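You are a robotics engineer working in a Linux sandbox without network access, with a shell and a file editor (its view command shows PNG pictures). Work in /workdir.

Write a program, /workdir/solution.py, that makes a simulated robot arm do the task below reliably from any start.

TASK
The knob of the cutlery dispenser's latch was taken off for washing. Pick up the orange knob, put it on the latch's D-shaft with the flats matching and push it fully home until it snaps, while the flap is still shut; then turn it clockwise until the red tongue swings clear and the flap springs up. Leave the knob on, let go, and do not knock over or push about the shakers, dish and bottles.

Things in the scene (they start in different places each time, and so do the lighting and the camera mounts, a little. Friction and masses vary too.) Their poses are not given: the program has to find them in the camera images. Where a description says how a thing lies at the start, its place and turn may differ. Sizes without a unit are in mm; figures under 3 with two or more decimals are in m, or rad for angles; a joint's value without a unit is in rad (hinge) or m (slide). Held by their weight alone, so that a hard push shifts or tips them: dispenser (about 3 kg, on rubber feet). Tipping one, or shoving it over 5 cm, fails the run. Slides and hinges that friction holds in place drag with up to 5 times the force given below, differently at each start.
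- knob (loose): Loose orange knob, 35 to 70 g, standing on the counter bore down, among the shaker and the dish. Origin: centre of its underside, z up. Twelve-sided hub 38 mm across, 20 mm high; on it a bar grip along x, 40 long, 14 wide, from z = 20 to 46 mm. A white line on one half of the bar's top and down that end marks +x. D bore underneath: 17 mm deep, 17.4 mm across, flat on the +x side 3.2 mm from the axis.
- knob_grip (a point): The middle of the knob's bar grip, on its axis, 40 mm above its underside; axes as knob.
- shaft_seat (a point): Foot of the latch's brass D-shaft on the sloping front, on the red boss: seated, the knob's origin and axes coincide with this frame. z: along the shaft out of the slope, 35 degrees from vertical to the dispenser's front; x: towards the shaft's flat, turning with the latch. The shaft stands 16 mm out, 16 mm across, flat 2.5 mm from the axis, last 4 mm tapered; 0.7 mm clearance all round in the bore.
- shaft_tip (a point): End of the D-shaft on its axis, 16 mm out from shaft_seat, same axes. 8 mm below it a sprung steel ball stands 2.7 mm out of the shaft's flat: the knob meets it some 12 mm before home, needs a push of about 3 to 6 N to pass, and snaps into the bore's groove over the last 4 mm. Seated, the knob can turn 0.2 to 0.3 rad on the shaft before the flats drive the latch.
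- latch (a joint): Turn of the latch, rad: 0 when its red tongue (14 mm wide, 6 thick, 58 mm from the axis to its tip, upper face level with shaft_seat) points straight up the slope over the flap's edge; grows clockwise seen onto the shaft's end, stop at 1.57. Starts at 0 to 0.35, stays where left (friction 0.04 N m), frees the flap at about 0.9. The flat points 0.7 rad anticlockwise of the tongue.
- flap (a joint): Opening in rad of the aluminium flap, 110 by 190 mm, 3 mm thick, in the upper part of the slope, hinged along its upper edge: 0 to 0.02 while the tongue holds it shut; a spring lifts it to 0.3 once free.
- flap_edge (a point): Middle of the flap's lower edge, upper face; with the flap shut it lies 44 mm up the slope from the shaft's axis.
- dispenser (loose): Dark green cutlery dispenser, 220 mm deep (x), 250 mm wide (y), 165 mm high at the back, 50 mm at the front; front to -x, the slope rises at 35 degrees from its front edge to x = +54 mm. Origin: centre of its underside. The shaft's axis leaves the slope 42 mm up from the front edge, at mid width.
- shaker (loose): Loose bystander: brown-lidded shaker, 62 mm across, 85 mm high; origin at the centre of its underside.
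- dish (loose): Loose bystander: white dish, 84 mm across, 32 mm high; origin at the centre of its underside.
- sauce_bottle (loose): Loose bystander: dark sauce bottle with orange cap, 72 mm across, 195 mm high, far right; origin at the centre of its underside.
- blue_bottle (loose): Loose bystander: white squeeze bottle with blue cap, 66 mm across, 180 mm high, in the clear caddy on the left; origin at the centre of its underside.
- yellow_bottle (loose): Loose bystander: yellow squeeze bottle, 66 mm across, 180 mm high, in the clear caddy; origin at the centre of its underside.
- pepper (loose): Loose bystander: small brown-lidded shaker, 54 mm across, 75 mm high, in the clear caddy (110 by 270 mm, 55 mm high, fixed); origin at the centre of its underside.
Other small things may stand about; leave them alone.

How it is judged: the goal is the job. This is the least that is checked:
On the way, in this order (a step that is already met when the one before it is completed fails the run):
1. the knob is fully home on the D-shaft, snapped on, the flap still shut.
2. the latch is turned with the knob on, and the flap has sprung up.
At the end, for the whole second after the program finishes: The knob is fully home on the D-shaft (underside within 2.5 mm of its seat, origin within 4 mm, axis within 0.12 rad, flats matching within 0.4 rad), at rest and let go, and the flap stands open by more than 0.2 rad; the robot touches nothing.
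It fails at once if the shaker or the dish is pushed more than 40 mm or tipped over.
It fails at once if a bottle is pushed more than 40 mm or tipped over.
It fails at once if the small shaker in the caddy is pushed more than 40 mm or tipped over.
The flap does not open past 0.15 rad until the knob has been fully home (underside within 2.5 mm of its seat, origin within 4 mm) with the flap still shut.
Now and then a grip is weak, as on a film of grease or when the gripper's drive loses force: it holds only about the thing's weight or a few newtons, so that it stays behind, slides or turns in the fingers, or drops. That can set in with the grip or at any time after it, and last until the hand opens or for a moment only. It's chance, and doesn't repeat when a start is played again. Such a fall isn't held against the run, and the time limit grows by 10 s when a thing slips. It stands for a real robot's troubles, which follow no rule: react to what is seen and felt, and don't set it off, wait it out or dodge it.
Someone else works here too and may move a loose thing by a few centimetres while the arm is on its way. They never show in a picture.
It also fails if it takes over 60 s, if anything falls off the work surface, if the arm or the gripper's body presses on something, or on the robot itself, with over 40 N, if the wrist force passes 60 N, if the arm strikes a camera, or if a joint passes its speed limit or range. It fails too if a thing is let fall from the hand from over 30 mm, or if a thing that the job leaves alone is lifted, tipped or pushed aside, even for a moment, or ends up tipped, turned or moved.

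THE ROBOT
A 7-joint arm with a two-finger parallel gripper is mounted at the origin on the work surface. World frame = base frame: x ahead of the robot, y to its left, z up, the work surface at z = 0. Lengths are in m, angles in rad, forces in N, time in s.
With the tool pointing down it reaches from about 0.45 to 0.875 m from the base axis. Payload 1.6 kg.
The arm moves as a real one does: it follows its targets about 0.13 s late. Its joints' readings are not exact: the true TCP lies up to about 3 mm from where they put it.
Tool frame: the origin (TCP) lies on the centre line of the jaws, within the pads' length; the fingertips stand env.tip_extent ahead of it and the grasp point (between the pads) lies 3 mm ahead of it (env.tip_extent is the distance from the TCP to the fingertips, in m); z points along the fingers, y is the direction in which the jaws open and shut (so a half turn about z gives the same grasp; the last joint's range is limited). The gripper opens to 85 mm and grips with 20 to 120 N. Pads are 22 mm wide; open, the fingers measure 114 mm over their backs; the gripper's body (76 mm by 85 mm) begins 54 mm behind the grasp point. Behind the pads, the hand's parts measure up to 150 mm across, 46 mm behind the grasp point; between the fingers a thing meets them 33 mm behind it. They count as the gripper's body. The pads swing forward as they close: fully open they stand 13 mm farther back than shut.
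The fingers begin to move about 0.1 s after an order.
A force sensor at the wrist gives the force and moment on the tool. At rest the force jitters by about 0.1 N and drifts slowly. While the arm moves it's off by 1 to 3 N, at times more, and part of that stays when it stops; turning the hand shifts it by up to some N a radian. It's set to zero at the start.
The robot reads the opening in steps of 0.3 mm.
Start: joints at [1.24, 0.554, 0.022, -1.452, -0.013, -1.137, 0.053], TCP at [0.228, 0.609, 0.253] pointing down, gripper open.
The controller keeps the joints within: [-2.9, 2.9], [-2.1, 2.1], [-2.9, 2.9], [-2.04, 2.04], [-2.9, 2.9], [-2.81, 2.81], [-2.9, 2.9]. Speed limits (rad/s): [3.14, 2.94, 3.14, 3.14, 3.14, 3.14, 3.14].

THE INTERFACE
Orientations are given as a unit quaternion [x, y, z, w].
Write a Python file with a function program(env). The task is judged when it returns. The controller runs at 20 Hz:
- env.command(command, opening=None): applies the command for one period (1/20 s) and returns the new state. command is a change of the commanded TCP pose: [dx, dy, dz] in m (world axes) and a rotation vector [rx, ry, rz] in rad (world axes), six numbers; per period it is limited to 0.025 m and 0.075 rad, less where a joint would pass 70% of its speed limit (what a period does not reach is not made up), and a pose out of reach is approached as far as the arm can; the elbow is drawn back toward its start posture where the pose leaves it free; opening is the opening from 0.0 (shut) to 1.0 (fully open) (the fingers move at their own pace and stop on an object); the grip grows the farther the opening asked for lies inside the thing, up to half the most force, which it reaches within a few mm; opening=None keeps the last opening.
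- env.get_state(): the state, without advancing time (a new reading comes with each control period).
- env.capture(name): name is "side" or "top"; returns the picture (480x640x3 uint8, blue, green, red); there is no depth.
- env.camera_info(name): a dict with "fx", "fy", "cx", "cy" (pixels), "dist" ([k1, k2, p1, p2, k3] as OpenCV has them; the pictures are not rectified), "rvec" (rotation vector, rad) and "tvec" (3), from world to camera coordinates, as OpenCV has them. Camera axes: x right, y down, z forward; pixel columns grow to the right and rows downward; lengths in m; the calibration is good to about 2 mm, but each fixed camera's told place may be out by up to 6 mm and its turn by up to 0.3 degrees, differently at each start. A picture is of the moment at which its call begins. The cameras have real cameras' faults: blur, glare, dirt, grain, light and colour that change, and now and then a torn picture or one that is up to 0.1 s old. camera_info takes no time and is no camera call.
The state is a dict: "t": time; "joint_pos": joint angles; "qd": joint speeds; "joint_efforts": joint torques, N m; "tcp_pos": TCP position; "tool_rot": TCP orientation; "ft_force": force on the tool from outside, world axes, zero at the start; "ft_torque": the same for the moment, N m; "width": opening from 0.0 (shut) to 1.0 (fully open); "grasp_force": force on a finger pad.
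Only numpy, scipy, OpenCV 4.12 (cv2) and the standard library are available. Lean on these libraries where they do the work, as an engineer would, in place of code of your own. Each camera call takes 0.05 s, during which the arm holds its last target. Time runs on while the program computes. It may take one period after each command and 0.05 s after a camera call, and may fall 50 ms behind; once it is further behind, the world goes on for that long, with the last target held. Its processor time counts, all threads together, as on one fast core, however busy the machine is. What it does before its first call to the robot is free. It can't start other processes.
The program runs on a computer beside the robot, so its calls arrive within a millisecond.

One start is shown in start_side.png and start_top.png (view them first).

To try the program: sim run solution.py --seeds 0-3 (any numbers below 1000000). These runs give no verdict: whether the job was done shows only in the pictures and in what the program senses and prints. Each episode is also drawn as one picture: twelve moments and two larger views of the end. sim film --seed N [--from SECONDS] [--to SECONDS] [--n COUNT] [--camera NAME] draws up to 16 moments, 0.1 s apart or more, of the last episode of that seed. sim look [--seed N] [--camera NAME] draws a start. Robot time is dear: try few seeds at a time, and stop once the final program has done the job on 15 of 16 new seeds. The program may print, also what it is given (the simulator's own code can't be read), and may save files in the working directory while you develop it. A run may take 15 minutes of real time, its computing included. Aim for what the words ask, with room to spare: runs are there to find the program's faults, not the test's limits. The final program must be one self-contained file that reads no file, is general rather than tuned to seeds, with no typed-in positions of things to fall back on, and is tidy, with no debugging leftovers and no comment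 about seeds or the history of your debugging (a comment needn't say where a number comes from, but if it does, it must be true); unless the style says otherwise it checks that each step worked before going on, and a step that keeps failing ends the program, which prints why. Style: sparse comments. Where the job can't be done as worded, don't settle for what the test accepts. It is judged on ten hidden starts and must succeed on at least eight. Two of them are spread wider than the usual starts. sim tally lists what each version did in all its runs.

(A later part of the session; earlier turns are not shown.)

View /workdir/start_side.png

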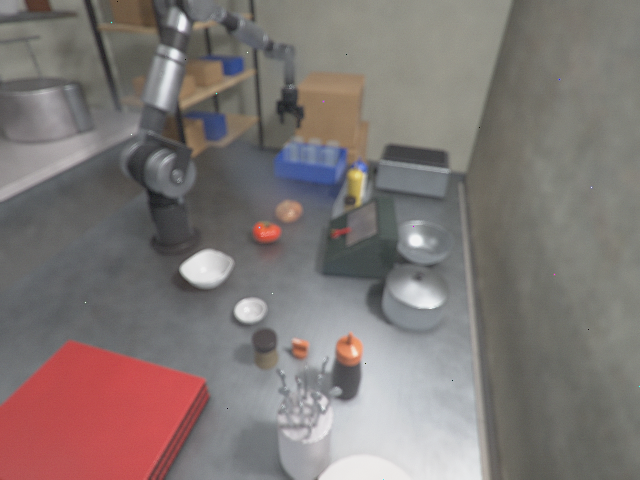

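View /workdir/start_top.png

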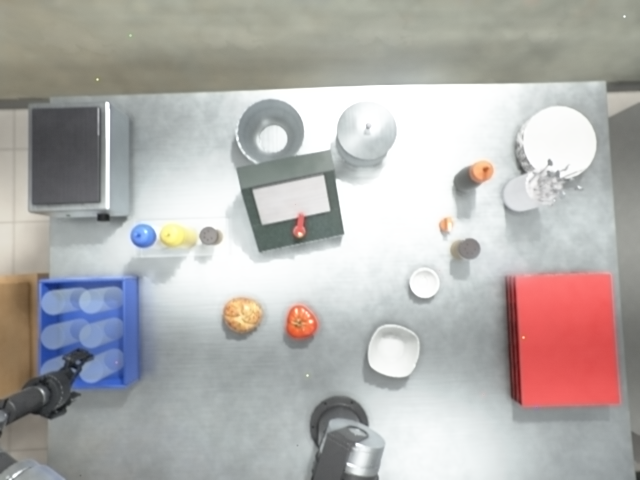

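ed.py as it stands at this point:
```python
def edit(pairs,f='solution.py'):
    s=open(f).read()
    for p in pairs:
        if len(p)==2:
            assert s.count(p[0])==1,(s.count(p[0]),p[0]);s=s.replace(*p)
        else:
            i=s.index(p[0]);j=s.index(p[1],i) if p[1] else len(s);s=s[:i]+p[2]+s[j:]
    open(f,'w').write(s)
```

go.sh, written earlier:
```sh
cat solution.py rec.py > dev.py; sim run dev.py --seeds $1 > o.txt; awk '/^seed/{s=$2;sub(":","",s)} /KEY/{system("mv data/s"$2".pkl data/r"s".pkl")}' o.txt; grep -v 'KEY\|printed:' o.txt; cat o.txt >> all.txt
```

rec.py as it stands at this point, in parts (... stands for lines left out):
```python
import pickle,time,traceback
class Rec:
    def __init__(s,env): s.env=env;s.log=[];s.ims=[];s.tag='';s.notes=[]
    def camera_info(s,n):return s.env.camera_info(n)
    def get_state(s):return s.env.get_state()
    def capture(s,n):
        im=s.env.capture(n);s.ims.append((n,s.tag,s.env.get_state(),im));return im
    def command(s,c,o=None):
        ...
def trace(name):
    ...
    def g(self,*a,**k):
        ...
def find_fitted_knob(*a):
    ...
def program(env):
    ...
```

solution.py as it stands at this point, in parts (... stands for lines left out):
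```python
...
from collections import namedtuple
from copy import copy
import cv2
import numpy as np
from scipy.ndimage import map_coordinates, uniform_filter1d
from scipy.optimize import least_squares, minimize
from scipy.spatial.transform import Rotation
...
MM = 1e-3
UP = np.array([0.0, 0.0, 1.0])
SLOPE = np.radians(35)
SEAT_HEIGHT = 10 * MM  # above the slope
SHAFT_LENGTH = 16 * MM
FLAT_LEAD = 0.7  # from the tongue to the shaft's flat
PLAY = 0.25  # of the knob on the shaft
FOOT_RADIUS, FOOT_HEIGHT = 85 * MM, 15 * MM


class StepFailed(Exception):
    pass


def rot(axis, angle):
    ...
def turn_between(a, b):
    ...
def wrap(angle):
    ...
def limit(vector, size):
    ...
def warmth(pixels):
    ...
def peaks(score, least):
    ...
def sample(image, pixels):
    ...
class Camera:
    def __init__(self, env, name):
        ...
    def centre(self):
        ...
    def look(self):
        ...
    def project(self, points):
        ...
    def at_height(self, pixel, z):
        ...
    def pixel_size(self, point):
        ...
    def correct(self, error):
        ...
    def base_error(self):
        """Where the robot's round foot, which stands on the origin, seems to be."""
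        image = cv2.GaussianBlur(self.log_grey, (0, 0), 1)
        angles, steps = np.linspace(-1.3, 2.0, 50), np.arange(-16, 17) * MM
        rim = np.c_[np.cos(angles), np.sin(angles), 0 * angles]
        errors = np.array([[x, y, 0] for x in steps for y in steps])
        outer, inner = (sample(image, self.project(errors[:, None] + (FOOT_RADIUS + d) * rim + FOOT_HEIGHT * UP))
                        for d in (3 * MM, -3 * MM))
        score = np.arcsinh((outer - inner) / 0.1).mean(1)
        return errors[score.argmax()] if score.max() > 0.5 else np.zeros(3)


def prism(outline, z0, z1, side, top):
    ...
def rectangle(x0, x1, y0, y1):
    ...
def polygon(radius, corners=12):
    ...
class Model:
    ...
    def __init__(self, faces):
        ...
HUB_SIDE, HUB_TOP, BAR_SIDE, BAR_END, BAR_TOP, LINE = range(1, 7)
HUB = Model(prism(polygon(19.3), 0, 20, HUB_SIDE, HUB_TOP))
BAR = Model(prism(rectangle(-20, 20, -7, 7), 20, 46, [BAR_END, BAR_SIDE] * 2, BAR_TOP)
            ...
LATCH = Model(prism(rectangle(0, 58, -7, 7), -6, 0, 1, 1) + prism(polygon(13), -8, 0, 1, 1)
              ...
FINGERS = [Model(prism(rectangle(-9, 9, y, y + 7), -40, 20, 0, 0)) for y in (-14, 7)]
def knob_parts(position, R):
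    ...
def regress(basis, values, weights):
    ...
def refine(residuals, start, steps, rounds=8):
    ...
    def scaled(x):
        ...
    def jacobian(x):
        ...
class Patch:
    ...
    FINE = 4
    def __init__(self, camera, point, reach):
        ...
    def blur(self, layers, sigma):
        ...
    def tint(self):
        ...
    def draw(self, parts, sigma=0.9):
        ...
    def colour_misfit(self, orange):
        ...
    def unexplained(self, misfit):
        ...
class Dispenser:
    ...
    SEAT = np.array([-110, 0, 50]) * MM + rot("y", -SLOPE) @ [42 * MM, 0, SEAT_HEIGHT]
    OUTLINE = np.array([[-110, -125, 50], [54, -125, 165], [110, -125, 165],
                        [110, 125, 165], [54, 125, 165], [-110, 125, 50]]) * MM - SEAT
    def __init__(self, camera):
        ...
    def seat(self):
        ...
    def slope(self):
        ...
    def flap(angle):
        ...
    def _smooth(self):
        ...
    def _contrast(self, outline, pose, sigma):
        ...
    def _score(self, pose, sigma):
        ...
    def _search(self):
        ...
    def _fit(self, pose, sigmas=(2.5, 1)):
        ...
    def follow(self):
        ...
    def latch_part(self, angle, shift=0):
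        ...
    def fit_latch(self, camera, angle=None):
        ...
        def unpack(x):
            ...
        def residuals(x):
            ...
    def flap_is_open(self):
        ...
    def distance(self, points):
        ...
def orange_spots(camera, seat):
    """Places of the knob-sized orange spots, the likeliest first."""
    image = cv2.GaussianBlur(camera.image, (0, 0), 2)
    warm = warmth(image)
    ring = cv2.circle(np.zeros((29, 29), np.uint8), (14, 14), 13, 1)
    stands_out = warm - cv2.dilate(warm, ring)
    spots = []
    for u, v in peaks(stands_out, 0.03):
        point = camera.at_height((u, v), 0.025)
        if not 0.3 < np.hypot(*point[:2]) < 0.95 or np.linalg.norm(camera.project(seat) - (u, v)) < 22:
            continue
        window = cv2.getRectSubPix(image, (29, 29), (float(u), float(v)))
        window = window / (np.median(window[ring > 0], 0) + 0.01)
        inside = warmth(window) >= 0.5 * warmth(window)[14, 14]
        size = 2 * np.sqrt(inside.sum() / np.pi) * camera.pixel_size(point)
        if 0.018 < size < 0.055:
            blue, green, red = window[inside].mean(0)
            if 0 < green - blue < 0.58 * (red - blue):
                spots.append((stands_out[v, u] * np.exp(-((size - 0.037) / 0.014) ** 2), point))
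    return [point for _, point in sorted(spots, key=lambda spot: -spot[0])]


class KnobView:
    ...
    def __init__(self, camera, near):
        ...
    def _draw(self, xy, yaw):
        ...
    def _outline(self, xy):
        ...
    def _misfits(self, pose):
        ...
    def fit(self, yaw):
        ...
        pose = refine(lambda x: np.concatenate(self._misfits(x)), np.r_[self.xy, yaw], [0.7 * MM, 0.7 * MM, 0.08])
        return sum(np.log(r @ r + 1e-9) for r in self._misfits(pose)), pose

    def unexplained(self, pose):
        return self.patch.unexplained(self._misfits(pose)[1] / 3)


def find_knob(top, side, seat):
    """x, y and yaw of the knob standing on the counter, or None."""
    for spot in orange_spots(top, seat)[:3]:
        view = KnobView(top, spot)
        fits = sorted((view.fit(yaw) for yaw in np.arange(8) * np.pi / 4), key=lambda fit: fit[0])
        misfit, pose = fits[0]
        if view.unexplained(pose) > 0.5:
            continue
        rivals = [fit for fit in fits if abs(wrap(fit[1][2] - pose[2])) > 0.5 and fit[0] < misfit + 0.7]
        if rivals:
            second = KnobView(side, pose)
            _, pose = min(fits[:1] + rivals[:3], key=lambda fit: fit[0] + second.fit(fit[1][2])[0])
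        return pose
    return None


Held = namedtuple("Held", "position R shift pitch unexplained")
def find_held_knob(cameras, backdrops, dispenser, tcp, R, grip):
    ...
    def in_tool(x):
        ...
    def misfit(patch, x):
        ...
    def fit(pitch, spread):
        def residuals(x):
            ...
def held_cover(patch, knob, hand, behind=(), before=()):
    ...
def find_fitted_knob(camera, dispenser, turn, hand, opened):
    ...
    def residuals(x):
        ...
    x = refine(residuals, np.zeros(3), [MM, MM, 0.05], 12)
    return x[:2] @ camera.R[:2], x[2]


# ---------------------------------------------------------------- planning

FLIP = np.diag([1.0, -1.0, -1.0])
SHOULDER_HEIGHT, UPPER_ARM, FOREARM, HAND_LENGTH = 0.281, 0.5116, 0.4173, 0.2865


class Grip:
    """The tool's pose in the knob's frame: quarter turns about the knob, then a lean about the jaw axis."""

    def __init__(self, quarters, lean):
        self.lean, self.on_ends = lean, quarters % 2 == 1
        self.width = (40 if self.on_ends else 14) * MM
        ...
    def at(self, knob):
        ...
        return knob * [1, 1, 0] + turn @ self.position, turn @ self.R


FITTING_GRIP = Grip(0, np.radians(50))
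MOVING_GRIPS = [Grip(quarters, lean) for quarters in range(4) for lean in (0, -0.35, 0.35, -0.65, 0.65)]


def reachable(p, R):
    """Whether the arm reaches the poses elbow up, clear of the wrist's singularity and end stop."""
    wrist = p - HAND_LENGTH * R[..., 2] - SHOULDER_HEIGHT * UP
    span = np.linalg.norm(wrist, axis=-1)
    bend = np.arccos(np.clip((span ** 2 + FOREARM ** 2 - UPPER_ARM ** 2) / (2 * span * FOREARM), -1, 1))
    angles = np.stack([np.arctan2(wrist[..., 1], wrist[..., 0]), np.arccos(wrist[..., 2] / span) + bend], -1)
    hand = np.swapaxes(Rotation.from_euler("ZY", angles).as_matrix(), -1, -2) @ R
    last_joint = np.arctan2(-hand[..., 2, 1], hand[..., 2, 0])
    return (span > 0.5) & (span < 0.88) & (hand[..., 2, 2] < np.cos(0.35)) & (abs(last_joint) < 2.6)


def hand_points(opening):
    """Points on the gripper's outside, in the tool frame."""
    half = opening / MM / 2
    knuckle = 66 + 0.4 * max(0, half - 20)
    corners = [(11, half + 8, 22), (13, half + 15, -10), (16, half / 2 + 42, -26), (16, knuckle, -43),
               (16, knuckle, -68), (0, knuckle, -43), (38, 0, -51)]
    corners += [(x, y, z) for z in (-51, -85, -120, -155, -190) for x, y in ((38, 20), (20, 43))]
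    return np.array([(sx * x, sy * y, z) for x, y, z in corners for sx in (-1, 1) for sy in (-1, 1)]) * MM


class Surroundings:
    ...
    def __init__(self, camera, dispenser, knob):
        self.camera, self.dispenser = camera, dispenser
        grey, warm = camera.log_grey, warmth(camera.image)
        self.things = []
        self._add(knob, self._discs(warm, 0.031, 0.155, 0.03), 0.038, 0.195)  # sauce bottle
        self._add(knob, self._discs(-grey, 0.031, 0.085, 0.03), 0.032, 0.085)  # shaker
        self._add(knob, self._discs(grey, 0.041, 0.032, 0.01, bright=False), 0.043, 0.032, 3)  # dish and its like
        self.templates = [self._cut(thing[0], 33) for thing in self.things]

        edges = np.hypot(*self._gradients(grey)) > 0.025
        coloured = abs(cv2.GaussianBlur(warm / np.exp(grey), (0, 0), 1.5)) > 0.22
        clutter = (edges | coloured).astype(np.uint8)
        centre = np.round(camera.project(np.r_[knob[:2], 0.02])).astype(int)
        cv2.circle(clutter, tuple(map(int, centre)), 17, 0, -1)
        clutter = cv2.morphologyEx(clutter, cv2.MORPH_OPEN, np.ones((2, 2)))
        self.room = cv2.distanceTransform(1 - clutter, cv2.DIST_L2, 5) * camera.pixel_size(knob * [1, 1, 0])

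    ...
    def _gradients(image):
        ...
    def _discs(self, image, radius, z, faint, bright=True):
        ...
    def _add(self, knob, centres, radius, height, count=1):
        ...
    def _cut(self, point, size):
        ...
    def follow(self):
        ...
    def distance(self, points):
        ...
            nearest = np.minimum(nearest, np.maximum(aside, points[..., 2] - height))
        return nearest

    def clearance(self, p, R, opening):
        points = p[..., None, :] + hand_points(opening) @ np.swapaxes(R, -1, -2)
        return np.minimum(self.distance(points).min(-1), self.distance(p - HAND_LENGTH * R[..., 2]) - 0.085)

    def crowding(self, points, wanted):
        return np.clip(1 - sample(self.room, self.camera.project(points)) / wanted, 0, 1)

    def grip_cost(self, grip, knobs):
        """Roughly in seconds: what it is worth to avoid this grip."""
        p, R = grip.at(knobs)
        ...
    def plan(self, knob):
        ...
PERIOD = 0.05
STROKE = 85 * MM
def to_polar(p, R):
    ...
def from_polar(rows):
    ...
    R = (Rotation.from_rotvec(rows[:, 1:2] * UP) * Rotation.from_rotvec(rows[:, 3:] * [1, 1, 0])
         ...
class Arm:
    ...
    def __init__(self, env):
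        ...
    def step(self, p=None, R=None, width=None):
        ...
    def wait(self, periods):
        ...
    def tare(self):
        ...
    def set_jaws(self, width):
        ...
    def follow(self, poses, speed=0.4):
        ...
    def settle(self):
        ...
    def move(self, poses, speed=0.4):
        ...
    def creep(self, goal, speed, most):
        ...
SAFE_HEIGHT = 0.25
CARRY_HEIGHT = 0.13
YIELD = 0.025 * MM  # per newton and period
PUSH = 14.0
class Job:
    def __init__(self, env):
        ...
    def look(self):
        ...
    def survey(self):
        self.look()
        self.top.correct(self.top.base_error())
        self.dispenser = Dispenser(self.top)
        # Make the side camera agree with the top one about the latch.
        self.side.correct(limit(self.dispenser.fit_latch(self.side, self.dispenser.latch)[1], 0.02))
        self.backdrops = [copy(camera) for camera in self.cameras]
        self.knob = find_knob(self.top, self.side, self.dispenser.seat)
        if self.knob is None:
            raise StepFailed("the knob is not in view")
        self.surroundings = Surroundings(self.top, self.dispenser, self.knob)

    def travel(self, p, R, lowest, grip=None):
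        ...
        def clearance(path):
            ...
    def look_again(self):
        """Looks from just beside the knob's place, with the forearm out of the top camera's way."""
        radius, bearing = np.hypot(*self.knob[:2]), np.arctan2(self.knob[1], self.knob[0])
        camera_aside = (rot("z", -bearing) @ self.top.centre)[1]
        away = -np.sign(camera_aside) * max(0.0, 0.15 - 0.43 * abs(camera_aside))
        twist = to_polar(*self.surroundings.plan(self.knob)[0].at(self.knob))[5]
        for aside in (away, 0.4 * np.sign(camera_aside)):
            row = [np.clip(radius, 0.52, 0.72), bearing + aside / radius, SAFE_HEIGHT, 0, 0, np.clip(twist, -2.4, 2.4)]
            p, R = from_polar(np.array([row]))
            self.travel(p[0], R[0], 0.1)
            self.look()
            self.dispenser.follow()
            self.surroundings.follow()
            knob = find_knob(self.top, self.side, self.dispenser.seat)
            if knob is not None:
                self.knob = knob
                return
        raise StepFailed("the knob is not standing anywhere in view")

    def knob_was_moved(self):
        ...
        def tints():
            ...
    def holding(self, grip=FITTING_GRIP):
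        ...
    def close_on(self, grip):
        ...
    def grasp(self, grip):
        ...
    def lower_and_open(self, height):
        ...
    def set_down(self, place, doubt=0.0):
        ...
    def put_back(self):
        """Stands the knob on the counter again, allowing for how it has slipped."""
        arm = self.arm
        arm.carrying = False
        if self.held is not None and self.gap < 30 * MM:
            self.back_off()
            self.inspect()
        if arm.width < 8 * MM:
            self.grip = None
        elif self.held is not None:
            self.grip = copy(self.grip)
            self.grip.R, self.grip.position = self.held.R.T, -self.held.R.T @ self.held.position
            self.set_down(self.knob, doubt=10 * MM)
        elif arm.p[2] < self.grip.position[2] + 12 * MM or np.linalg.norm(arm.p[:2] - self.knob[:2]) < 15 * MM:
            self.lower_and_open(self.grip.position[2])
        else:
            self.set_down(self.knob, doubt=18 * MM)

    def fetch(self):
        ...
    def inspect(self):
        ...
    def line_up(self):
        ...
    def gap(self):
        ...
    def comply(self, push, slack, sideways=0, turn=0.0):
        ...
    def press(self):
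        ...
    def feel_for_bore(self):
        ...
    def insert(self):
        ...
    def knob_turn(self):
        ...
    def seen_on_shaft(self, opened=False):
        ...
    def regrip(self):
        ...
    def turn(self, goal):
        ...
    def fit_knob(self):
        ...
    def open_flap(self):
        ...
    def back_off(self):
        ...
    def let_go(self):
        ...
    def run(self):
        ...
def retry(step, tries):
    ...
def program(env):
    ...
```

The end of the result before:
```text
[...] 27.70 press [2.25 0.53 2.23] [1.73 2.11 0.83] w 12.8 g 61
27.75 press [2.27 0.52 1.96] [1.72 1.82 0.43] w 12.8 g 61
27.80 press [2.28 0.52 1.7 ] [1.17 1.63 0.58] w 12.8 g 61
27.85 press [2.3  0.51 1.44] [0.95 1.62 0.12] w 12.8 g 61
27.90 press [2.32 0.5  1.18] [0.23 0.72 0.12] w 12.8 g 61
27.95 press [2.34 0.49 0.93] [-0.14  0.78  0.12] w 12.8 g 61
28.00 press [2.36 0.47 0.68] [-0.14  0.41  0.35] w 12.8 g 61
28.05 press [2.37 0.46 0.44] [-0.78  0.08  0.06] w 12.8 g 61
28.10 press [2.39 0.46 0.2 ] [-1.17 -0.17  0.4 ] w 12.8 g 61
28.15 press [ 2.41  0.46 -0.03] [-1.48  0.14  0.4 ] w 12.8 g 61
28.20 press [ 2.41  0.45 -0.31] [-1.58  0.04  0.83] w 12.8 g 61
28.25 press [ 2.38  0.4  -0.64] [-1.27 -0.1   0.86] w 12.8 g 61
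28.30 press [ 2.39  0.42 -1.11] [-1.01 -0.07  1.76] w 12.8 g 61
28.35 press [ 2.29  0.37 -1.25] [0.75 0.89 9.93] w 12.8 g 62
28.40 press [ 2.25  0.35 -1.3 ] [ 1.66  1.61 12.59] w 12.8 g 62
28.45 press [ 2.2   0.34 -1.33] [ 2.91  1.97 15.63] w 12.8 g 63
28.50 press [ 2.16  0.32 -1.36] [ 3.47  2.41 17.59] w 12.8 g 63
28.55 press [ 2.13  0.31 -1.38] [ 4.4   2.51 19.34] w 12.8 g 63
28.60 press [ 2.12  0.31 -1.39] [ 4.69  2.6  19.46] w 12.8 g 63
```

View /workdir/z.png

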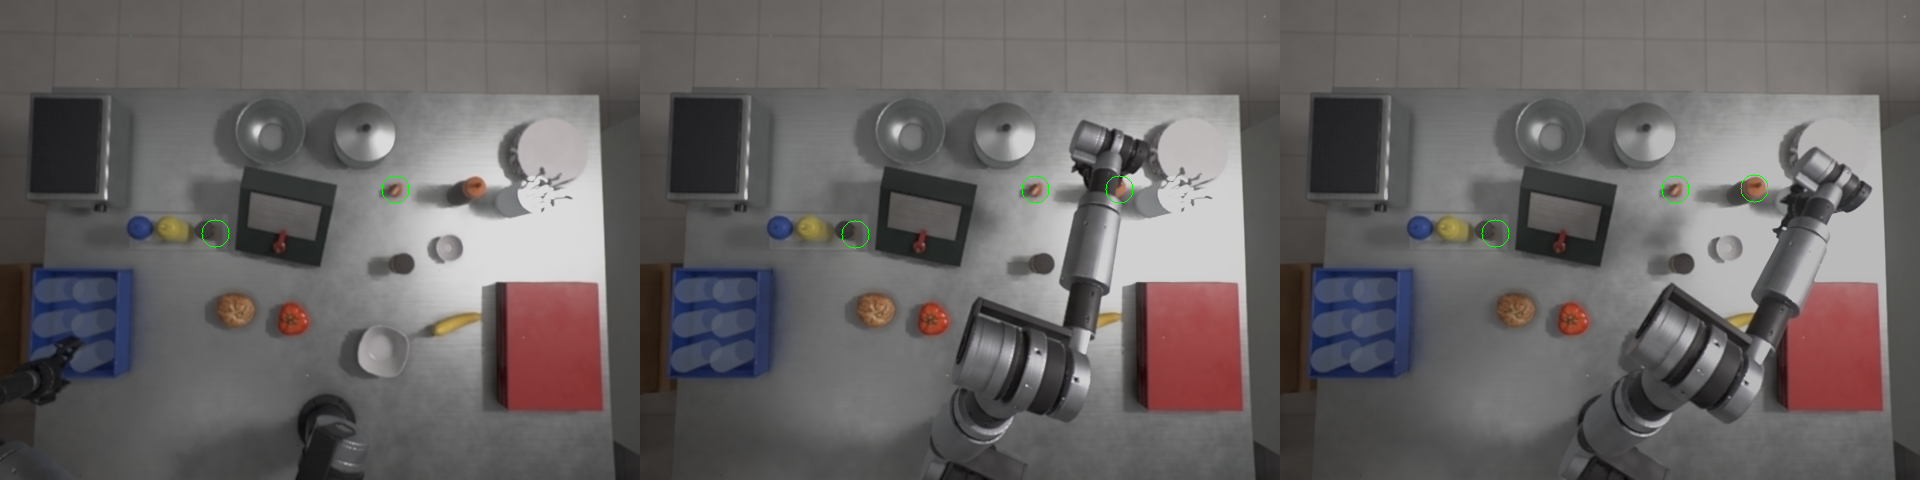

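```bash
cd /workdir; python3 - <<'E'
from ed import edit
edit([
("FOOT_RADIUS, FOOT_HEIGHT = 85 * MM, 15 * MM","FOOT_RADIUS = 85 * MM"),(" * rim + FOOT_HEIGHT * UP))"," * rim))"),
("(hand[..., 2, 2] < np.cos(0.35))","(hand[..., 0, 2] > 0.4)"),
("def find_knob(top, side, seat):","def find_knob(top, side, spots):"),("orange_spots(top, seat)[:3]","spots[:3]"),
("        self.knob = find_knob(self.top, self.side, self.dispenser.seat)","        self.knob = find_knob(self.top, self.side, orange_spots(self.top, self.dispenser.seat))"),
("            knob = find_knob(self.top, self.side, self.dispenser.seat)\n","""            spots = [s for s in orange_spots(self.top, self.dispenser.seat) if not self.surroundings.was_orange(s)]
            spots.sort(key=lambda spot: np.linalg.norm(spot[:2] - self.knob[:2]) > 0.07)
            knob = find_knob(self.top, self.side, spots)
"""),
('        clutter = (edges | coloured)','        clutter = cv2.morph','''        clutter = (edges | coloured).astype(np.uint8)
        tint = cv2.GaussianBlur(warm, (0, 0), 2) - cv2.blur(warm, (61, 61))
        self.orange = cv2.dilate((tint > 0.12).astype(np.uint8), np.ones((5, 5)))
        for mask in (clutter, self.orange):
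            cv2.circle(mask, tuple(map(round, camera.project(np.r_[knob[:2], 0.02]))), 17, 0, -1)
'''),
("    def crowding(self","    def was_orange(self, point):\n        return sample(self.orange, self.camera.project([point]))[0] > 0\n\n    def crowding(self"),
("peaks(stands_out, 0.03)","peaks(stands_out, 0.07)"),
])
E
OMP_NUM_THREADS=1 python3 t3.py | cut -c1-190
cat > inj.py <<'E'

_cmd=Rec.command
def command(s,c,o=None):
    j=s.job
    if not hasattr(s,'fired') and WHEN(s,j):
        s.fired=1;o=SLACK/85;print('  INJECT',s.env.get_state()['t'])
    return _cmd(s,c,o)
Rec.command=command
_lu=Job.line_up
def lu(self):
    self.seat=self.seat+self.dispenser.slope@np.array(OFF)*MM;_lu(self)
Job.line_up=lu
E
cat > gi.sh <<'E'
(cat solution.py rec.py inj.py; echo "$2") > devi.py; sim run devi.py --seeds $1 > o.txt; awk '/^seed/{s=$2;sub(":","",s)} /KEY/{system("mv data/s"$2".pkl data/r"s".pkl")}' o.txt; grep -v 'KEY\|printed:' o.txt; cat o.txt >> alli.txt
E
sh gi.sh 21 "OFF=[-4,4,0];SLACK=14.0;WHEN=lambda s,j:s.tag=='turn' and j.knob_turn>.5"
sh gi.sh 22 "OFF=[0,0,0];SLACK=13.9;WHEN=lambda s,j:s.tag=='press' and j.gap<17"
```

```text
0 [0.543 0.103 0.196] 0.17 [ 0.62  -0.188  2.75 ] t 0.75 0.03 5 direct 100.0 clr 51 (2, 0, array([-0.09,  0.  ,  0.26]), '0.0 0.0 0.1')
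1 [0.531 0.104 0.265] 0.12 [ 0.388 -0.283  2.914] t 0.71 0.03 5 direct 100.1 clr 74 (1, 0.35, array([ 0.   ,  0.   , -0.929]), '0.0 0.0 0.0')
2 [ 0.513  0.08  -0.246] 0.23 [ 0.542 -0.123  0.899] t 0.73 0.03 5 direct 296.9 clr 22 (0, 0, array([ 0.03 , -0.09 ,  0.243]), '0.6 0.0 0.1')
3 [0.496 0.05  0.052] 0.06 [ 0.479 -0.172 -0.422] t 0.70 0.03 5 direct 149.1 clr 20 (0, 0.35, array([-0.09,  0.03, -0.35]), '1.3 0.7 1.4')
4 [0.508 0.029 0.068] 0.10 [ 0.627 -0.35   3.833] t 0.70 0.03 5 direct 100.1 clr 23 (1, 0, array([-0.03 ,  0.03 , -1.991]), '0.3 0.0 0.0')
5 [0.518 0.02  0.073] 0.35 [ 0.552 -0.405  0.904] t 0.80 0.03 5 direct 84.1 clr 63 (0, 0, array([-0.06 ,  0.   , -1.289]), '0.0 0.0 0.0')
6 [ 0.534  0.073 -0.072] 0.36 [ 0.656 -0.294 -0.063] t 0.72 0.03 5 direct 234.5 clr 22 (1, 0.35, array([-0.15 , -0.03 , -1.469]), '0.4 0.0 0.0')
7 [ 0.538  0.134 -0.158] 0.13 [ 0.609 -0.226  5.174] t 0.70 0.03 5 direct 355.9 clr 51 (0, 0, array([ 0.   ,  0.   , -0.355]), '0.0 0.0 0.0')
8 [0.517 0.113 0.17 ] 0.30 [ 0.541 -0.366  0.033] t 0.61 0.03 5 direct 356.0 clr 29 (0, 0, array([-0.06,  0.03, -1.21]), '0.0 0.0 0.0')
9 [0.559 0.043 0.166] 0.26 [ 0.474 -0.101  3.168] t 0.79 0.03 5 direct 100.5 clr 29 (1, 0.35, array([-0.03 ,  0.   , -1.423]), '0.0 0.1 0.0')
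10 [ 0.533  0.058 -0.141] 0.17 [ 0.612 -0.343  3.095] t 0.64 0.03 5 direct 183.3 clr 16 (2, 0, array([0.   , 0.09 , 0.207]), '4.5 0.0 0.0')
11 [ 0.504  0.102 -0.274] 0.06 [ 0.536 -0.149  4.915] t 0.62 0.03 5 direct 41.7 clr 42 (0, 0, array([-0.06, -0.03, -1.56]), '0.0 0.0 0.4')
12 [ 0.509  0.138 -0.197] 0.13 [ 0.688 -0.203  2.467] t 0.68 0.03 5 direct 101.2 clr 64 (1, 0, array([-0.09 ,  0.03 , -0.282]), '0.0 0.0 0.0')
13 [0.493 0.113 0.181] 0.20 [ 0.527 -0.419  2.62 ] t 0.68 0.03 5 direct 100.0 clr 51 (2, 0, array([ 0.   ,  0.   , -1.572]), '0.0 0.0 0.0')
14 [0.558 0.05  0.223] 0.23 [ 0.497 -0.103  1.558] t 0.68 0.03 5 direct 136.5 clr 23 (0, 0, array([ 0.06 , -0.09 , -0.034]), '0.2 0.0 0.0')
15 [ 0.505  0.059 -0.027] 0.09 [ 0.504 -0.143  3.319] t 0.61 0.03 5 direct 100.0 clr 27 (1, 0.35, array([-0.09 , -0.03 , -1.595]), '0.5 0.0 0.0')
16 [ 0.533  0.079 -0.089] 0.22 [ 0.512 -0.305  6.034] t 0.62 0.03 5 direct 355.5 clr 31 (1, 0, array([ 0.   ,  0.   , -1.437]), '0.0 0.0 0.0')
17 [0.535 0.093 0.069] 0.11 [ 0.592 -0.227  2.37 ] t 0.73 0.03 5 direct 100.0 clr 52 (2, 0, array([ 0.   ,  0.   , -1.566]), '0.0 0.0 0.0')
18 [ 0.524  0.121 -0.25 ] 0.31 [ 0.553 -0.32   0.242] t 0.70 0.03 5 direct 305.1 clr 25 (0, 0, array([-0.03 ,  0.   , -1.148]), '0.0 0.0 0.5')
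19 [ 0.521  0.144 -0.258] 0.12 [ 0.544 -0.454  3.654] t 0.76 0.03 5 direct 101.4 clr 53 (0, 0, array([ 0.   ,  0.03 , -1.562]), '0.0 0.0 0.0')
20 [0.515 0.077 0.015] 0.14 [ 0.559 -0.109  4.15 ] t 0.66 0.03 5 direct 103.6 clr 28 (0, 0.35, array([ 0.   , -0.03 , -0.244]), '0.3 0.0 0.0')
21 [ 0.534  0.06  -0.052] 0.11 [ 0.695 -0.123  4.347] t 0.62 0.00 5 direct 1.1 clr 21 
22 [0.519 0.04  0.082] 0.18 [ 0.544 -0.325  5.166] t 0.73 0.00 5 direct 3.8 clr 18 
23 [0.497 0.096 0.07 ] 0.23 [ 0.475 -0.125  5.52 ] t 0.56 0.03 5 direct 94.2 clr 50 (0, 0.35, array([-0.03,  0.03, -1.41]), '0.2 0.0 0.0')
24 [0.515 0.071 0.007] 0.21 [ 0.499 -0.36   2.996] t 0.66 0.03 5 direct 100.6 clr 53 (2, 0, array([ 0.   ,  0.   , -1.525]), '0.0 0.0 0.0')
25 [ 0.499  0.037 -0.074] 0.02 [ 0.491 -0.252  4.786] t 0.75 0.03 5 direct 9.3 clr 28 (0, 0, array([ 0.09 ,  0.03 , -0.064]), '0.0 0.0 0.0')
26 [0.53  0.041 0.12 ] 0.28 [ 0.463 -0.346  4.783] t 0.71 0.00 5 direct 1.4 clr 93 
27 [ 0.548  0.071 -0.104] 0.34 [ 0.637 -0.257  3.17 ] t 0.57 0.03 5 direct 106.4 clr 23 (2, 0, array([-0.15 , -0.09 , -1.519]), '0.3 0.0 0.0')
28 [0.52  0.087 0.049] 0.27 [ 0.529 -0.304  1.809] t 0.64 0.03 5 direct 119.4 clr 39 (0, 0, array([-0.06 , -0.03 , -1.519]), '0.0 0.0 0.0')
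29 [ 0.493  0.094 -0.137] 0.06 [ 0.569 -0.419  3.988] t 0.63 0.00 5 direct 0.3 clr 54 
30 [0.505 0.069 0.058] 0.27 [ 0.532 -0.252 -0.394] t 0.78 0.03 5 direct 357.9 clr 39 (0, 0, array([ 0.06 ,  0.09 , -0.268]), '0.0 0.0 0.0')
31 [ 0.521  0.131 -0.049] 0.28 [ 0.545 -0.234  4.051] t 0.57 0.03 5 direct 181.5 clr 23 (1, 0, array([-0.09 ,  0.03 , -1.321]), '0.3 0.0 0.0')
32 [ 0.503  0.096 -0.107] 0.27 [ 0.381 -0.238  5.801] t 0.63 0.03 5 direct 39.0 clr 86 (0, 0.35, array([-0.03 ,  0.   , -0.596]), '0.0 0.0 0.0')
33 [ 0.528  0.097 -0.149] 0.22 [ 0.546 -0.159  1.635] t 0.64 0.02 5 direct 131.6 clr 27 (3, 0, array([ 0.06 ,  0.   , -0.257]), '0.0 0.0 0.0')
34 [0.489 0.111 0.092] 0.18 [ 0.478 -0.317  0.764] t 0.60 0.03 5 direct 8.3 clr 14 
35 [0.522 0.055 0.268] 0.05 [ 0.486 -0.474  1.437] t 0.64 0.03 5 direct 100.0 clr 112 (0, 0, array([-0.03 ,  0.03 , -1.073]), '0.0 0.0 0.0')
seed 21: stopped at 59.67 s: the program stopped with an error, or used up its computing time (59.67 s, 2.17 s of it while the program computed)
  peaks (forces smoothed over 0.04 s; joint_speed as a share of its limit): {'wrist_N': 15.77, 'joint_speed': 0.33}
    Traceback (most recent call last):
      File "/workdir/devi.py", line 1116, in program
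        pickle.dump(dict(log=env.log,ims=env.ims,info={n:env.camera_info(n) for n in('top','side')}),open(f'data/s{k}.pkl','wb'))
        ~~~~~~~~~~~^^^^^^^^^^^^^^^^^^^^^^^^^^^^^^^^^^^^^^^^^^^^^^^^^^^^^^^^^^^^^^^^^^^^^^^^^^^^^^^^^^^^^^^^^^^^^^^^^^^^^^^^^^^^^^
    OSError: [Errno 27] File too large
    1.1 survey [ 0.534  0.06  -0.052] 0.11 [ 0.695 -0.123  4.347]
    4.7 look_again [ 0.695 -0.123  4.376]
    8.8 grasp lean 0.87 w 12.8 g 61
    9.4 inspect !! StepFailed('the grip gave way')
    Trying again: the grip gave way
    9.4 put_back 
    11.5 look_again [ 0.701 -0.124  4.3  ]
    15.4 grasp lean 0.87 w 12.8 g 61
    16.3 inspect !! StepFailed('the grip gave way')
    Trying again: the grip gave way
    25.4 put_back 
    27.6 look_again [ 0.705 -0.126  4.209]
    31.0 grasp lean 0.35 w 12.5 g 64
    32.8 set_down [ 0.645 -0.186 -1.78 ]
    34.5 look_again [ 0.648 -0.188  4.43 ]
    38.4 grasp lean 0.87 w 12.8 g 61
    42.7 inspect inhand [-4.611  0.    -0.111] 0.00 shift [ 0.918  1.466 -1.799] un [0.047 0.266]
    46.0 press at [ 0.033  0.057 14.713] F [ 1.929  2.104 12.643] g 62 False
    47.9 feel_for_bore at [ 2.906 -1.268 13.198] F [ 0.716 -4.956  4.191] g 61
    50.7 press at [ 4.173 -3.538 -0.47 ] F [ 1.08   1.799 14.055] g 62 True
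       fitted [ 1.487 -0.811 -4.506] 0.02
      INJECT 51.8167
    52.2 turn at [ 3.642 -3.631 -0.447] F [-4.065  1.162  1.722] g 3
    54.5 regrip 
    55.1 press at [ 0.058 -1.755  1.422] F [ 1.679 -2.752 12.979] g 61 True
    57.6 turn at [0.751 1.918 1.603] F [-0.506  4.34   6.007] g 60
       fitted [ 0.052 -1.423 -3.627] -0.01
    Done: the knob is on the shaft and the flap is open
seed 21 drawn, picture: /workdir/pics/film_52_21.png
1 run
seed 22: ran (35.08 s, 1.83 s of it while the program computed)
  peaks (forces smoothed over 0.04 s; joint_speed as a share of its limit): {'wrist_N': 13.64, 'joint_speed': 0.3}
    1.1 survey [0.519 0.04  0.086] 0.19 [ 0.544 -0.325  5.166]
    5.2 look_again [ 0.544 -0.325  5.162]
    9.3 grasp lean 0.87 w 12.8 g 60
    10.0 inspect !! StepFailed('the grip gave way')
    Trying again: the grip gave way
    10.0 put_back 
    12.1 look_again [ 0.546 -0.324  5.092]
    16.0 grasp lean 0.87 w 12.8 g 61
    19.5 inspect inhand [-4.145  0.     0.619] 0.00 shift [ 1.599 -0.887  0.08 ] un [0.036 0.072]
      INJECT 21.0667
    26.1 press at [ 1.104 -0.072 -4.611] F [ 2.04   2.89  13.345] g 7 True
       fitted [ 3.21   0.028 -3.733] 0.04
    28.3 regrip 
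    28.8 press at [ 0.356 -0.02   1.37 ] F [ 3.456  1.175 13.035] g 61 True
    31.7 turn at [-0.39   0.363  1.482] F [-2.575  0.38   7.094] g 60
       fitted [ 1.049 -0.939 -3.379] -0.08
    Done: the knob is on the shaft and the flap is open
seed 22 drawn, picture: /workdir/pics/film_53_22.png
1 run
```

```bash
cd /workdir; sed -i 's/s.ims.append((n,s.tag,s.env.get_state(),im))/s.ims.append((n,s.tag,s.env.get_state(),im if len(s.ims)%3==0 else s.ims[-1][3]))/' rec.py; rm -f data/r21.pkl; python3 ana.py log 22 9.1 10.3 1; sim film --seed 21 --from 15.4 --to 26 --n 16 --camera top; cp $(ls -t pics/* | head -1) z.png
```

View /workdir/z.png

```text
9.13 grasp [ 545.58 -327.54   45.57] [0.72 0.06 0.31] w 28.9 g 0.0 [-0.77  1.18  0.27 -0.96  0.17 -1.78  0.53]
9.18 grasp [ 545.54 -327.51   45.47] [0.36 0.3  0.52] w 21.3 g 0.2 [-0.77  1.18  0.27 -0.96  0.17 -1.78  0.53]
9.23 grasp [ 545.5  -327.48   45.39] [ 1.47 -0.76  1.02] w 13.9 g 2.4 [-0.77  1.18  0.27 -0.96  0.17 -1.78  0.53]
9.28 grasp [ 545.5  -327.48   45.55] [ 0.28 -0.23  2.5 ] w 12.8 g 60.1 [-0.77  1.18  0.27 -0.96  0.17 -1.78  0.53]
9.33 grasp [ 545.48 -327.48   45.56] [ 0.75 -0.02  2.23] w 12.8 g 60.2 [-0.77  1.18  0.27 -0.97  0.17 -1.78  0.53]
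9.38 inspect [ 545.49 -327.48   45.57] [ 0.66 -0.11  1.46] w 12.8 g 60.1 [-0.77  1.18  0.28 -0.97  0.17 -1.78  0.53]
9.43 inspect [ 545.48 -327.46   45.81] [ 1.26  0.24 -0.44] w 12.8 g 59.8 [-0.77  1.18  0.28 -0.97  0.17 -1.78  0.53]
9.48 inspect [ 545.57 -327.38   47.19] [ 1.74  0.3  -0.69] w 12.8 g 59.8 [-0.78  1.17  0.28 -0.97  0.17 -1.78  0.53]
9.53 inspect [ 545.3  -327.3    50.96] [ 1.04  0.05 -1.79] w 13.6 g 11.8 [-0.78  1.17  0.28 -0.97  0.17 -1.79  0.53]
9.58 inspect [ 544.94 -327.5    57.31] [-0.25 -1.06  0.37] w 13.9 g 2.0 [-0.78  1.16  0.28 -0.97  0.17 -1.79  0.54]
9.63 inspect [ 545.31 -328.01   64.36] [ 1.22 -0.74  1.09] w 13.9 g 0.9 [-0.78  1.15  0.28 -0.97  0.17 -1.8   0.54]
9.68 inspect [ 546.1  -328.53   69.59] [0.89 0.82 0.98] w 13.1 g 0.0 [-0.78  1.14  0.29 -0.97  0.17 -1.8   0.54]
9.73 inspect [ 546.51 -328.76   72.28] [-0.23 -0.5   1.26] w 6.5 g 0.0 [-0.78  1.14  0.29 -0.97  0.17 -1.8   0.54]
9.78 inspect [ 546.5  -328.53   72.95] [ 0.38 -0.43  0.63] w 0.5 g 0.0 [-0.78  1.14  0.29 -0.97  0.17 -1.8   0.54]
9.83 inspect [ 546.33 -328.13   72.83] [ 0.42 -0.19  0.5 ] w 0.0 g 0.0 [-0.78  1.14  0.29 -0.97  0.17 -1.8   0.55]
9.88 inspect [ 546.24 -327.78   72.64] [0.57 0.01 0.48] w 0.0 g 0.0 [-0.78  1.14  0.29 -0.97  0.17 -1.8   0.55]
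9.93 inspect [ 546.2  -327.53   72.36] [0.59 0.22 0.08] w 0.0 g 0.0 [-0.78  1.14  0.29 -0.97  0.17 -1.8   0.55]
9.98 inspect [ 546.04 -327.52   72.03] [ 0.82 -0.15  0.4 ] w 0.0 g 0.0 [-0.78  1.14  0.29 -0.97  0.17 -1.8   0.55]
10.03 look_again [ 545.9  -327.52   71.78] [ 0.56 -0.3   0.27] w 0.0 g 0.0 [-0.78  1.14  0.29 -0.98  0.17 -1.8   0.55]
10.08 look_again [ 545.76 -327.44   71.86] [ 1.32  0.11 -0.1 ] w 0.0 g 0.0 [-0.78  1.14  0.3  -0.98  0.17 -1.81  0.55]
10.13 look_again [ 545.43 -327.18   72.59] [1.37 0.57 0.01] w 0.0 g 0.0 [-0.78  1.14  0.3  -0.98  0.17 -1.81  0.55]
10.18 look_again [ 545.1  -327.01   74.66] [0.73 0.68 0.19] w 0.0 g 0.0 [-0.78  1.14  0.3  -0.98  0.17 -1.81  0.55]
10.23 look_again [ 544.64 -326.83   78.69] [ 1.3   1.64 -1.24] w 0.0 g 0.0 [-0.78  1.13  0.3  -0.98  0.17 -1.81  0.55]
10.28 look_again [ 544.61 -326.9    84.29] [ 1.7  -0.14 -0.5 ] w 0.0 g 0.0 [-0.78  1.11  0.3  -0.99  0.17 -1.8   0.55]
picture: /workdir/pics/part_0_21.png
```

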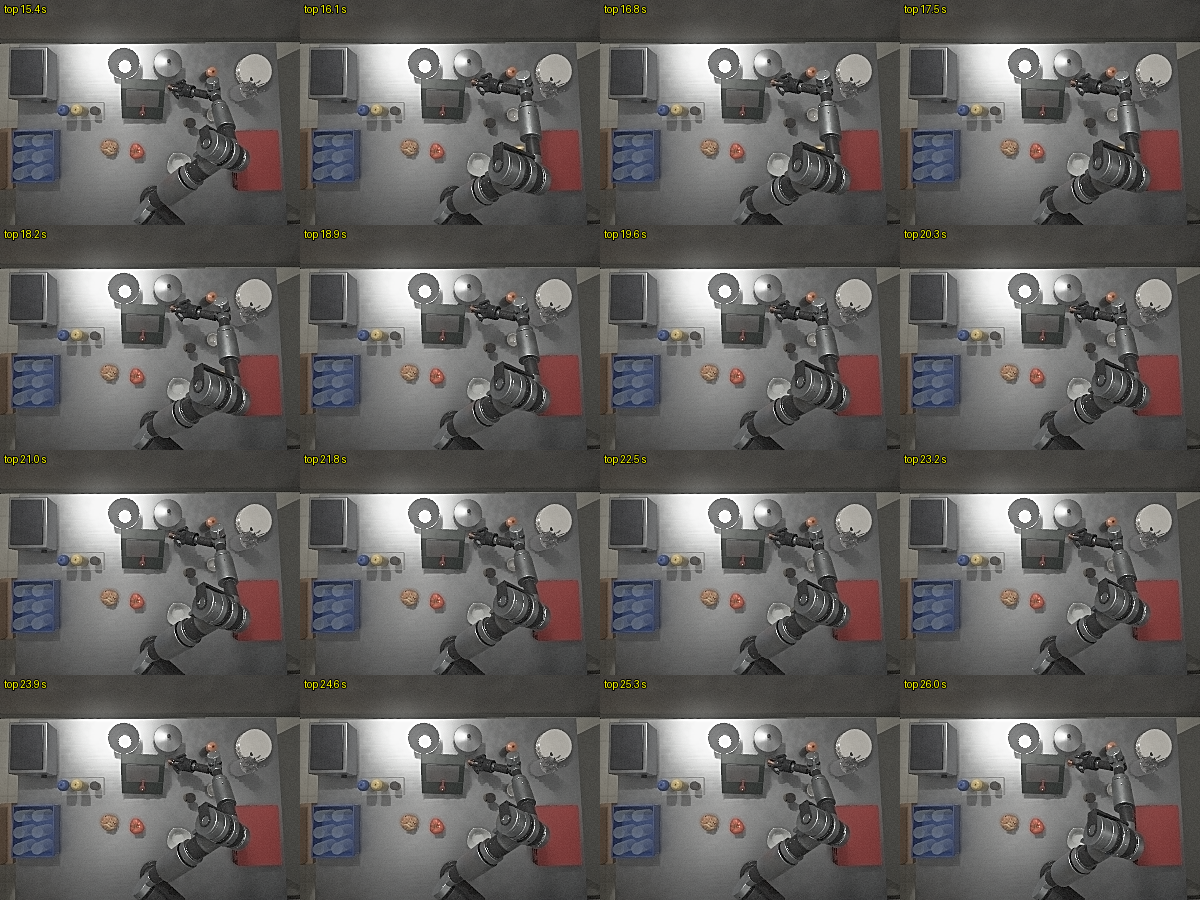

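```bash
cd /workdir; python3 - <<'E'
from ed import edit
edit([
('def reachable','def hand_points','''def forearm(p, R):
    """The wrist's position and distance from the shoulder, and the forearm's rotation with the elbow up."""
    wrist = p - HAND_LENGTH * R[..., 2]
    x, y, z = np.moveaxis(wrist - SHOULDER_HEIGHT * UP, -1, 0)
    span = np.sqrt(x * x + y * y + z * z)
    bend = np.arccos(np.clip((span ** 2 + FOREARM ** 2 - UPPER_ARM ** 2) / (2 * span * FOREARM), -1, 1))
    angles = np.stack([np.arctan2(y, x), np.arccos(z / span) + bend], -1)
    return wrist, span, Rotation.from_euler("ZY", angles).as_matrix()


def reachable(p, R):
    """Whether the arm reaches the poses, clear of the wrist's singularity and end stop."""
    _, span, frame = forearm(p, R)
    hand = np.swapaxes(frame, -1, -2) @ R
    last_joint = np.arctan2(-hand[..., 2, 1], hand[..., 2, 0])
    return (span > 0.5) & (span < 0.88) & (hand[..., 0, 2] > 0.4) & (abs(last_joint) < 2.6)


def wrist_balls(p, R):
    """Centres of balls of WRIST_RADIUS that cover the wrist's housing and the forearm's end."""
    wrist, _, frame = forearm(p, R)
    hinge = np.cross(frame[..., 2], R[..., 2])
    hinge /= np.linalg.norm(hinge, axis=-1, keepdims=True) + 1e-9
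    return np.stack([wrist + aside * hinge - back * frame[..., 2] for aside, back in
                     ((0, 0), (0.046, 0), (0.095, 0), (0.046, 0.08), (0.046, 0.16))], -2)


'''),
("0.4173, 0.2865\n","0.4173, 0.2865\nWRIST_RADIUS = 0.05\n"),
("self.distance(p - HAND_LENGTH * R[..., 2]) - 0.085)","self.distance(wrist_balls(p, R)).min(-1) - WRIST_RADIUS)"),
("(-51, -85, -120, -155, -190)","range(-51, -240, -36)"),
('''        elif arm.p[2] < self.grip.position[2] + 12 * MM or np.linalg.norm(arm.p[:2] - self.knob[:2]) < 15 * MM:
''','''        elif arm.p[2] < self.grip.position[2] + 30 * MM:
'''),
])
E
OMP_NUM_THREADS=1 python3 t3.py | cut -c1-3,62-190 | awk 'NR%3==0'; sh go.sh 100-107
```

```text
2 [.04 5 direct 288.2 clr 22 (0, 0, array([ 0.03 , -0.09 ,  0.243]), '0.6 0.0 0.1')
5 [ 5 direct 16.0 clr 64 (0, 0, array([-0.06 ,  0.   , -1.289]), '0.0 0.0 0.0')
8 [ 5 direct 156.5 clr 29 (0, 0, array([-0.06,  0.03, -1.21]), '0.0 0.0 0.0')
11 0.03 5 direct 37.8 clr 42 (0, 0, array([-0.06, -0.03, -1.56]), '0.0 0.0 0.4')
14 3 5 direct 136.5 clr 23 (0, 0, array([ 0.06 , -0.06 , -0.285]), '0.2 0.0 0.0')
17 3 5 direct 100.0 clr 52 (2, 0, array([0.03, 0.  , 0.25]), '0.0 0.0 0.2')
20 4 5 direct 103.6 clr 28 (0, 0.35, array([ 0.   , -0.03 , -0.544]), '0.3 0.0 0.0')
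23 4 5 direct 7.4 clr 50 (0, 0.35, array([-0.03,  0.03, -1.41]), '0.2 0.0 0.0')
26 0 5 direct 1.4 clr 93 
29 0.00 5 direct 0.3 clr 54 
32 0.00 5 direct 0.0 clr 35 
35 3 5 direct 100.0 clr 86 (0, 0, array([-0.03 ,  0.03 , -1.073]), '0.0 0.0 0.0')
seed 100: ran (31.63 s, 1.78 s of it while the program computed)
  peaks (forces smoothed over 0.04 s; joint_speed as a share of its limit): {'wrist_N': 13.25, 'joint_speed': 0.29}
    1.1 survey [0.551 0.117 0.069] 0.34 [ 0.59  -0.387  5.421]
    5.3 look_again [ 0.59  -0.387  5.355]
    8.6 grasp lean 0.00 w 12.8 g 61
    10.6 set_down [ 0.53  -0.387 -1.531]
    12.1 look_again [ 0.531 -0.387  4.792]
    15.9 grasp lean 0.87 w 12.8 g 60
    19.7 inspect inhand [-0.672  0.     1.489] 0.00 shift [ 0.645  3.189 -4.378] un [0.048 0.164]
    25.5 press at [-1.088  1.073 -0.651] F [ 1.919  1.934 13.181] g 62 True
       fitted [2.967 2.043 0.844] -0.08
    28.2 turn at [-3.373  1.613 -0.695] F [-2.59   0.747  6.592] g 60
       fitted [ 2.684  0.697 -1.808] -0.12
    Done: the knob is on the shaft and the flap is open
seed 101: ran (32.57 s, 1.77 s of it while the program computed)
  peaks (forces smoothed over 0.04 s; joint_speed as a share of its limit): {'wrist_N': 13.79, 'joint_speed': 0.32}
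    1.0 survey [0.563 0.062 0.054] 0.10 [ 0.555 -0.207  3.497]
    5.2 look_again [ 0.555 -0.207  3.487]
    8.5 grasp lean 0.00 w 12.8 g 61
    11.3 set_down [ 0.495 -0.117 -1.132]
    13.1 look_again [ 0.495 -0.116  5.158]
    17.0 grasp lean 0.87 w 12.8 g 61
    20.4 inspect inhand [ 1.272  0.    -0.977] 0.00 shift [-2.096  1.168 -1.816] un [0.036 0.056]
    25.9 press at [ 0.574 -0.056 -0.459] F [ 1.392  1.765 13.411] g 62 True
       fitted [ 2.027  1.051 -0.292] -0.02
    29.2 turn at [-1.672 -1.572 -0.567] F [-1.873 -1.778  6.242] g 61
       fitted [ 0.867 -0.953 -3.258] -0.02
    Done: the knob is on the shaft and the flap is open
seed 102: ran (30.63 s, 1.78 s of it while the program computed)
  peaks (forces smoothed over 0.04 s; joint_speed as a share of its limit): {'wrist_N': 15.74, 'joint_speed': 0.38}; upsets: ['knob was moved 26 mm at 3.7 s']
    1.1 survey [ 0.502  0.099 -0.119] 0.24 [ 0.504 -0.228  0.69 ]
    4.9 look_again [ 0.479 -0.221  0.654]
    8.2 grasp lean 0.00 w 12.8 g 61
    10.2 set_down [ 0.539 -0.161  0.01 ]
    11.8 look_again [ 0.537 -0.157 -0.045]
    16.1 grasp lean 0.87 w 12.8 g 60
    18.7 inspect inhand [-0.704  0.     1.879] 0.00 shift [-0.047  2.106 -1.765] un [0.047 0.107]
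    24.3 press at [0.739 0.333 0.092] F [ 1.907  1.607 13.701] g 60 True
       fitted [ 0.526 -0.501 -2.551] 0.07
    27.2 turn at [-1.383 -0.799  0.264] F [-2.341 -0.689  7.019] g 59
       fitted [-1.291 -1.767 -2.092] 0.03
    Done: the knob is on the shaft and the flap is open
seed 103: ran (36.32 s, 1.87 s of it while the program computed)
  peaks (forces smoothed over 0.04 s; joint_speed as a share of its limit): {'wrist_N': 13.47, 'joint_speed': 0.27}; upsets: ['knob was moved 18 mm at 4.0 s']
    1.0 survey [0.514 0.036 0.213] 0.29 [ 0.325 -0.339  3.169]
    5.0 look_again [ 0.325 -0.357  3.135]
    6.7 knob_was_moved  True
    6.7 grasp !! StepFailed('the knob was moved')lean 0.35 w 67.9 g 0
    Trying again: the knob was moved
    8.2 look_again [ 0.326 -0.357  3.178]
    11.3 grasp lean 0.35 w 38.5 g 60
    14.7 set_down [ 0.386 -0.297 -0.957]
    17.4 look_again [ 0.389 -0.291  5.321]
    21.3 grasp lean 0.87 w 12.8 g 59
    24.6 inspect inhand [4.383 0.    0.596] 0.00 shift [-5.034 -2.343 -1.418] un [0.052 0.133]
    30.1 press at [-0.837 -3.159  2.45 ] F [ 1.776  1.887 13.583] g 61 True
       fitted [-1.329  1.621  4.326] -0.01
    32.9 turn at [-3.128 -5.807  2.62 ] F [-3.625 -2.003  5.78 ] g 60
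       fitted [-0.517 -0.409 -0.386] -0.00
    Done: the knob is on the shaft and the flap is open
seed 104: ran (32.87 s, 1.82 s of it while the program computed)
  peaks (forces smoothed over 0.04 s; joint_speed as a share of its limit): {'wrist_N': 13.69, 'joint_speed': 0.31}
    1.1 survey [0.546 0.07  0.134] 0.10 [ 0.433 -0.256  3.65 ]
    5.1 look_again [ 0.433 -0.256  3.653]
    8.5 grasp lean 0.00 w 12.8 g 62
    11.4 set_down [ 0.433 -0.286 -1.183]
    13.1 look_again [ 0.436 -0.285  5.067]
    16.9 grasp lean 0.87 w 12.8 g 60
    20.5 inspect inhand [-1.122  0.    -0.583] -0.00 shift [ 0.116  4.387 -1.99 ] un [0.033 0.089]
    26.3 press at [ 0.122  0.212 -2.139] F [ 0.896  2.21  13.437] g 61 True
       fitted [ 2.824  0.998 -0.878] 0.00
    29.5 turn at [-2.339  2.64  -2.139] F [-2.333  2.172  6.375] g 60
       fitted [ 2.76  -0.391 -3.648] -0.09
    Done: the knob is on the shaft and the flap is open
seed 105: ran (27.31 s, 1.66 s of it while the program computed)
  peaks (forces smoothed over 0.04 s; joint_speed as a share of its limit): {'wrist_N': 16.58, 'joint_speed': 0.3}; upsets: ['knob was moved 29 mm at 5.4 s']
    1.1 survey [ 0.539  0.125 -0.001] 0.17 [ 0.395 -0.16   0.902]
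    4.7 look_again [ 0.396 -0.16   0.932]
    6.7 knob_was_moved  True
    6.7 grasp !! StepFailed('the knob was moved')lean 0.87 w 42.0 g 0
    Trying again: the knob was moved
    8.8 look_again [ 0.418 -0.141  0.909]
    12.4 grasp lean 0.87 w 12.8 g 60
    14.8 inspect inhand [-0.203  0.    -0.022] 0.00 shift [-1.672  0.857 -2.144] un [0.068 0.081]
    20.8 press at [-0.474  1.936 -2.131] F [ 1.895  0.974 13.168] g 61 True
       fitted [-0.373 -0.475 -0.545] 0.05
    23.9 turn at [-3.123  3.17  -2.171] F [-2.248 -1.087  6.177] g 59
       fitted [-2.023 -3.171 -4.309] -0.01
    Done: the knob is on the shaft and the flap is open
seed 106: ran (24.65 s, 1.4 s of it while the program computed)
  peaks (forces smoothed over 0.04 s; joint_speed as a share of its limit): {'wrist_N': 13.49, 'joint_speed': 0.33}
    1.0 survey [0.53  0.088 0.012] 0.12 [ 0.462 -0.315  4.731]
    4.9 look_again [ 0.462 -0.315  4.731]
    9.0 grasp lean 0.87 w 12.8 g 60
    12.6 inspect inhand [-2.127  0.     2.172] -0.00 shift [ 0.997  2.375 -3.213] un [0.038 0.216]
    18.1 press at [ 0.431  0.581 -0.685] F [ 1.97   1.882 13.706] g 61 True
       fitted [0.269 1.001 1.791] -0.02
    21.2 turn at [-2.164  2.84  -0.646] F [-1.331  0.78   6.136] g 60
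       fitted [2.097 2.845 3.378] -0.32
    Done: the knob is on the shaft and the flap is open
seed 107: ran (30.18 s, 1.93 s of it while the program computed)
  peaks (forces smoothed over 0.04 s; joint_speed as a share of its limit): {'wrist_N': 15.63, 'joint_speed': 0.22}
    1.0 survey [0.543 0.067 0.136] 0.18 [ 0.687 -0.186  0.761]
    4.7 look_again [ 0.688 -0.186  0.816]
    8.1 grasp !! StepFailed("the fingers missed the knob's bar")lean 0.87 w 42.0 g 0
    Trying again: the fingers missed the knob's bar
    10.2 look_again [ 0.688 -0.186  0.819]
    13.3 grasp !! StepFailed("the fingers missed the knob's bar")lean 0.87 w 52.1 g 0
    Trying again: the fingers missed the knob's bar
    15.4 look_again [ 0.688 -0.186  0.813]
    18.5 grasp !! StepFailed("the fingers missed the knob's bar")lean 0.87 w 52.1 g 0
    Trying again: the fingers missed the knob's bar
    20.6 look_again [ 0.688 -0.186  0.815]
    23.7 grasp !! StepFailed("the fingers missed the knob's bar")lean 0.87 w 52.1 g 0
    Trying again: the fingers missed the knob's bar
    25.8 look_again [ 0.688 -0.186  0.814]
    28.9 grasp !! StepFailed("the fingers missed the knob's bar")lean 0.87 w 52.1 g 0
    Stopped: the fingers missed the knob's bar
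seed 100 drawn, picture: /workdir/pics/film_61_100.png
seed 101 drawn, picture: /workdir/pics/film_61_101.png
seed 102 drawn, picture: /workdir/pics/film_61_102.png
seed 103 drawn, picture: /workdir/pics/film_61_103.png
seed 104 drawn, picture: /workdir/pics/film_61_104.png
seed 105 drawn, picture: /workdir/pics/film_61_105.png
seed 106 drawn, picture: /workdir/pics/film_61_106.png
seed 107 drawn, picture: /workdir/pics/film_61_107.png
8 run
```

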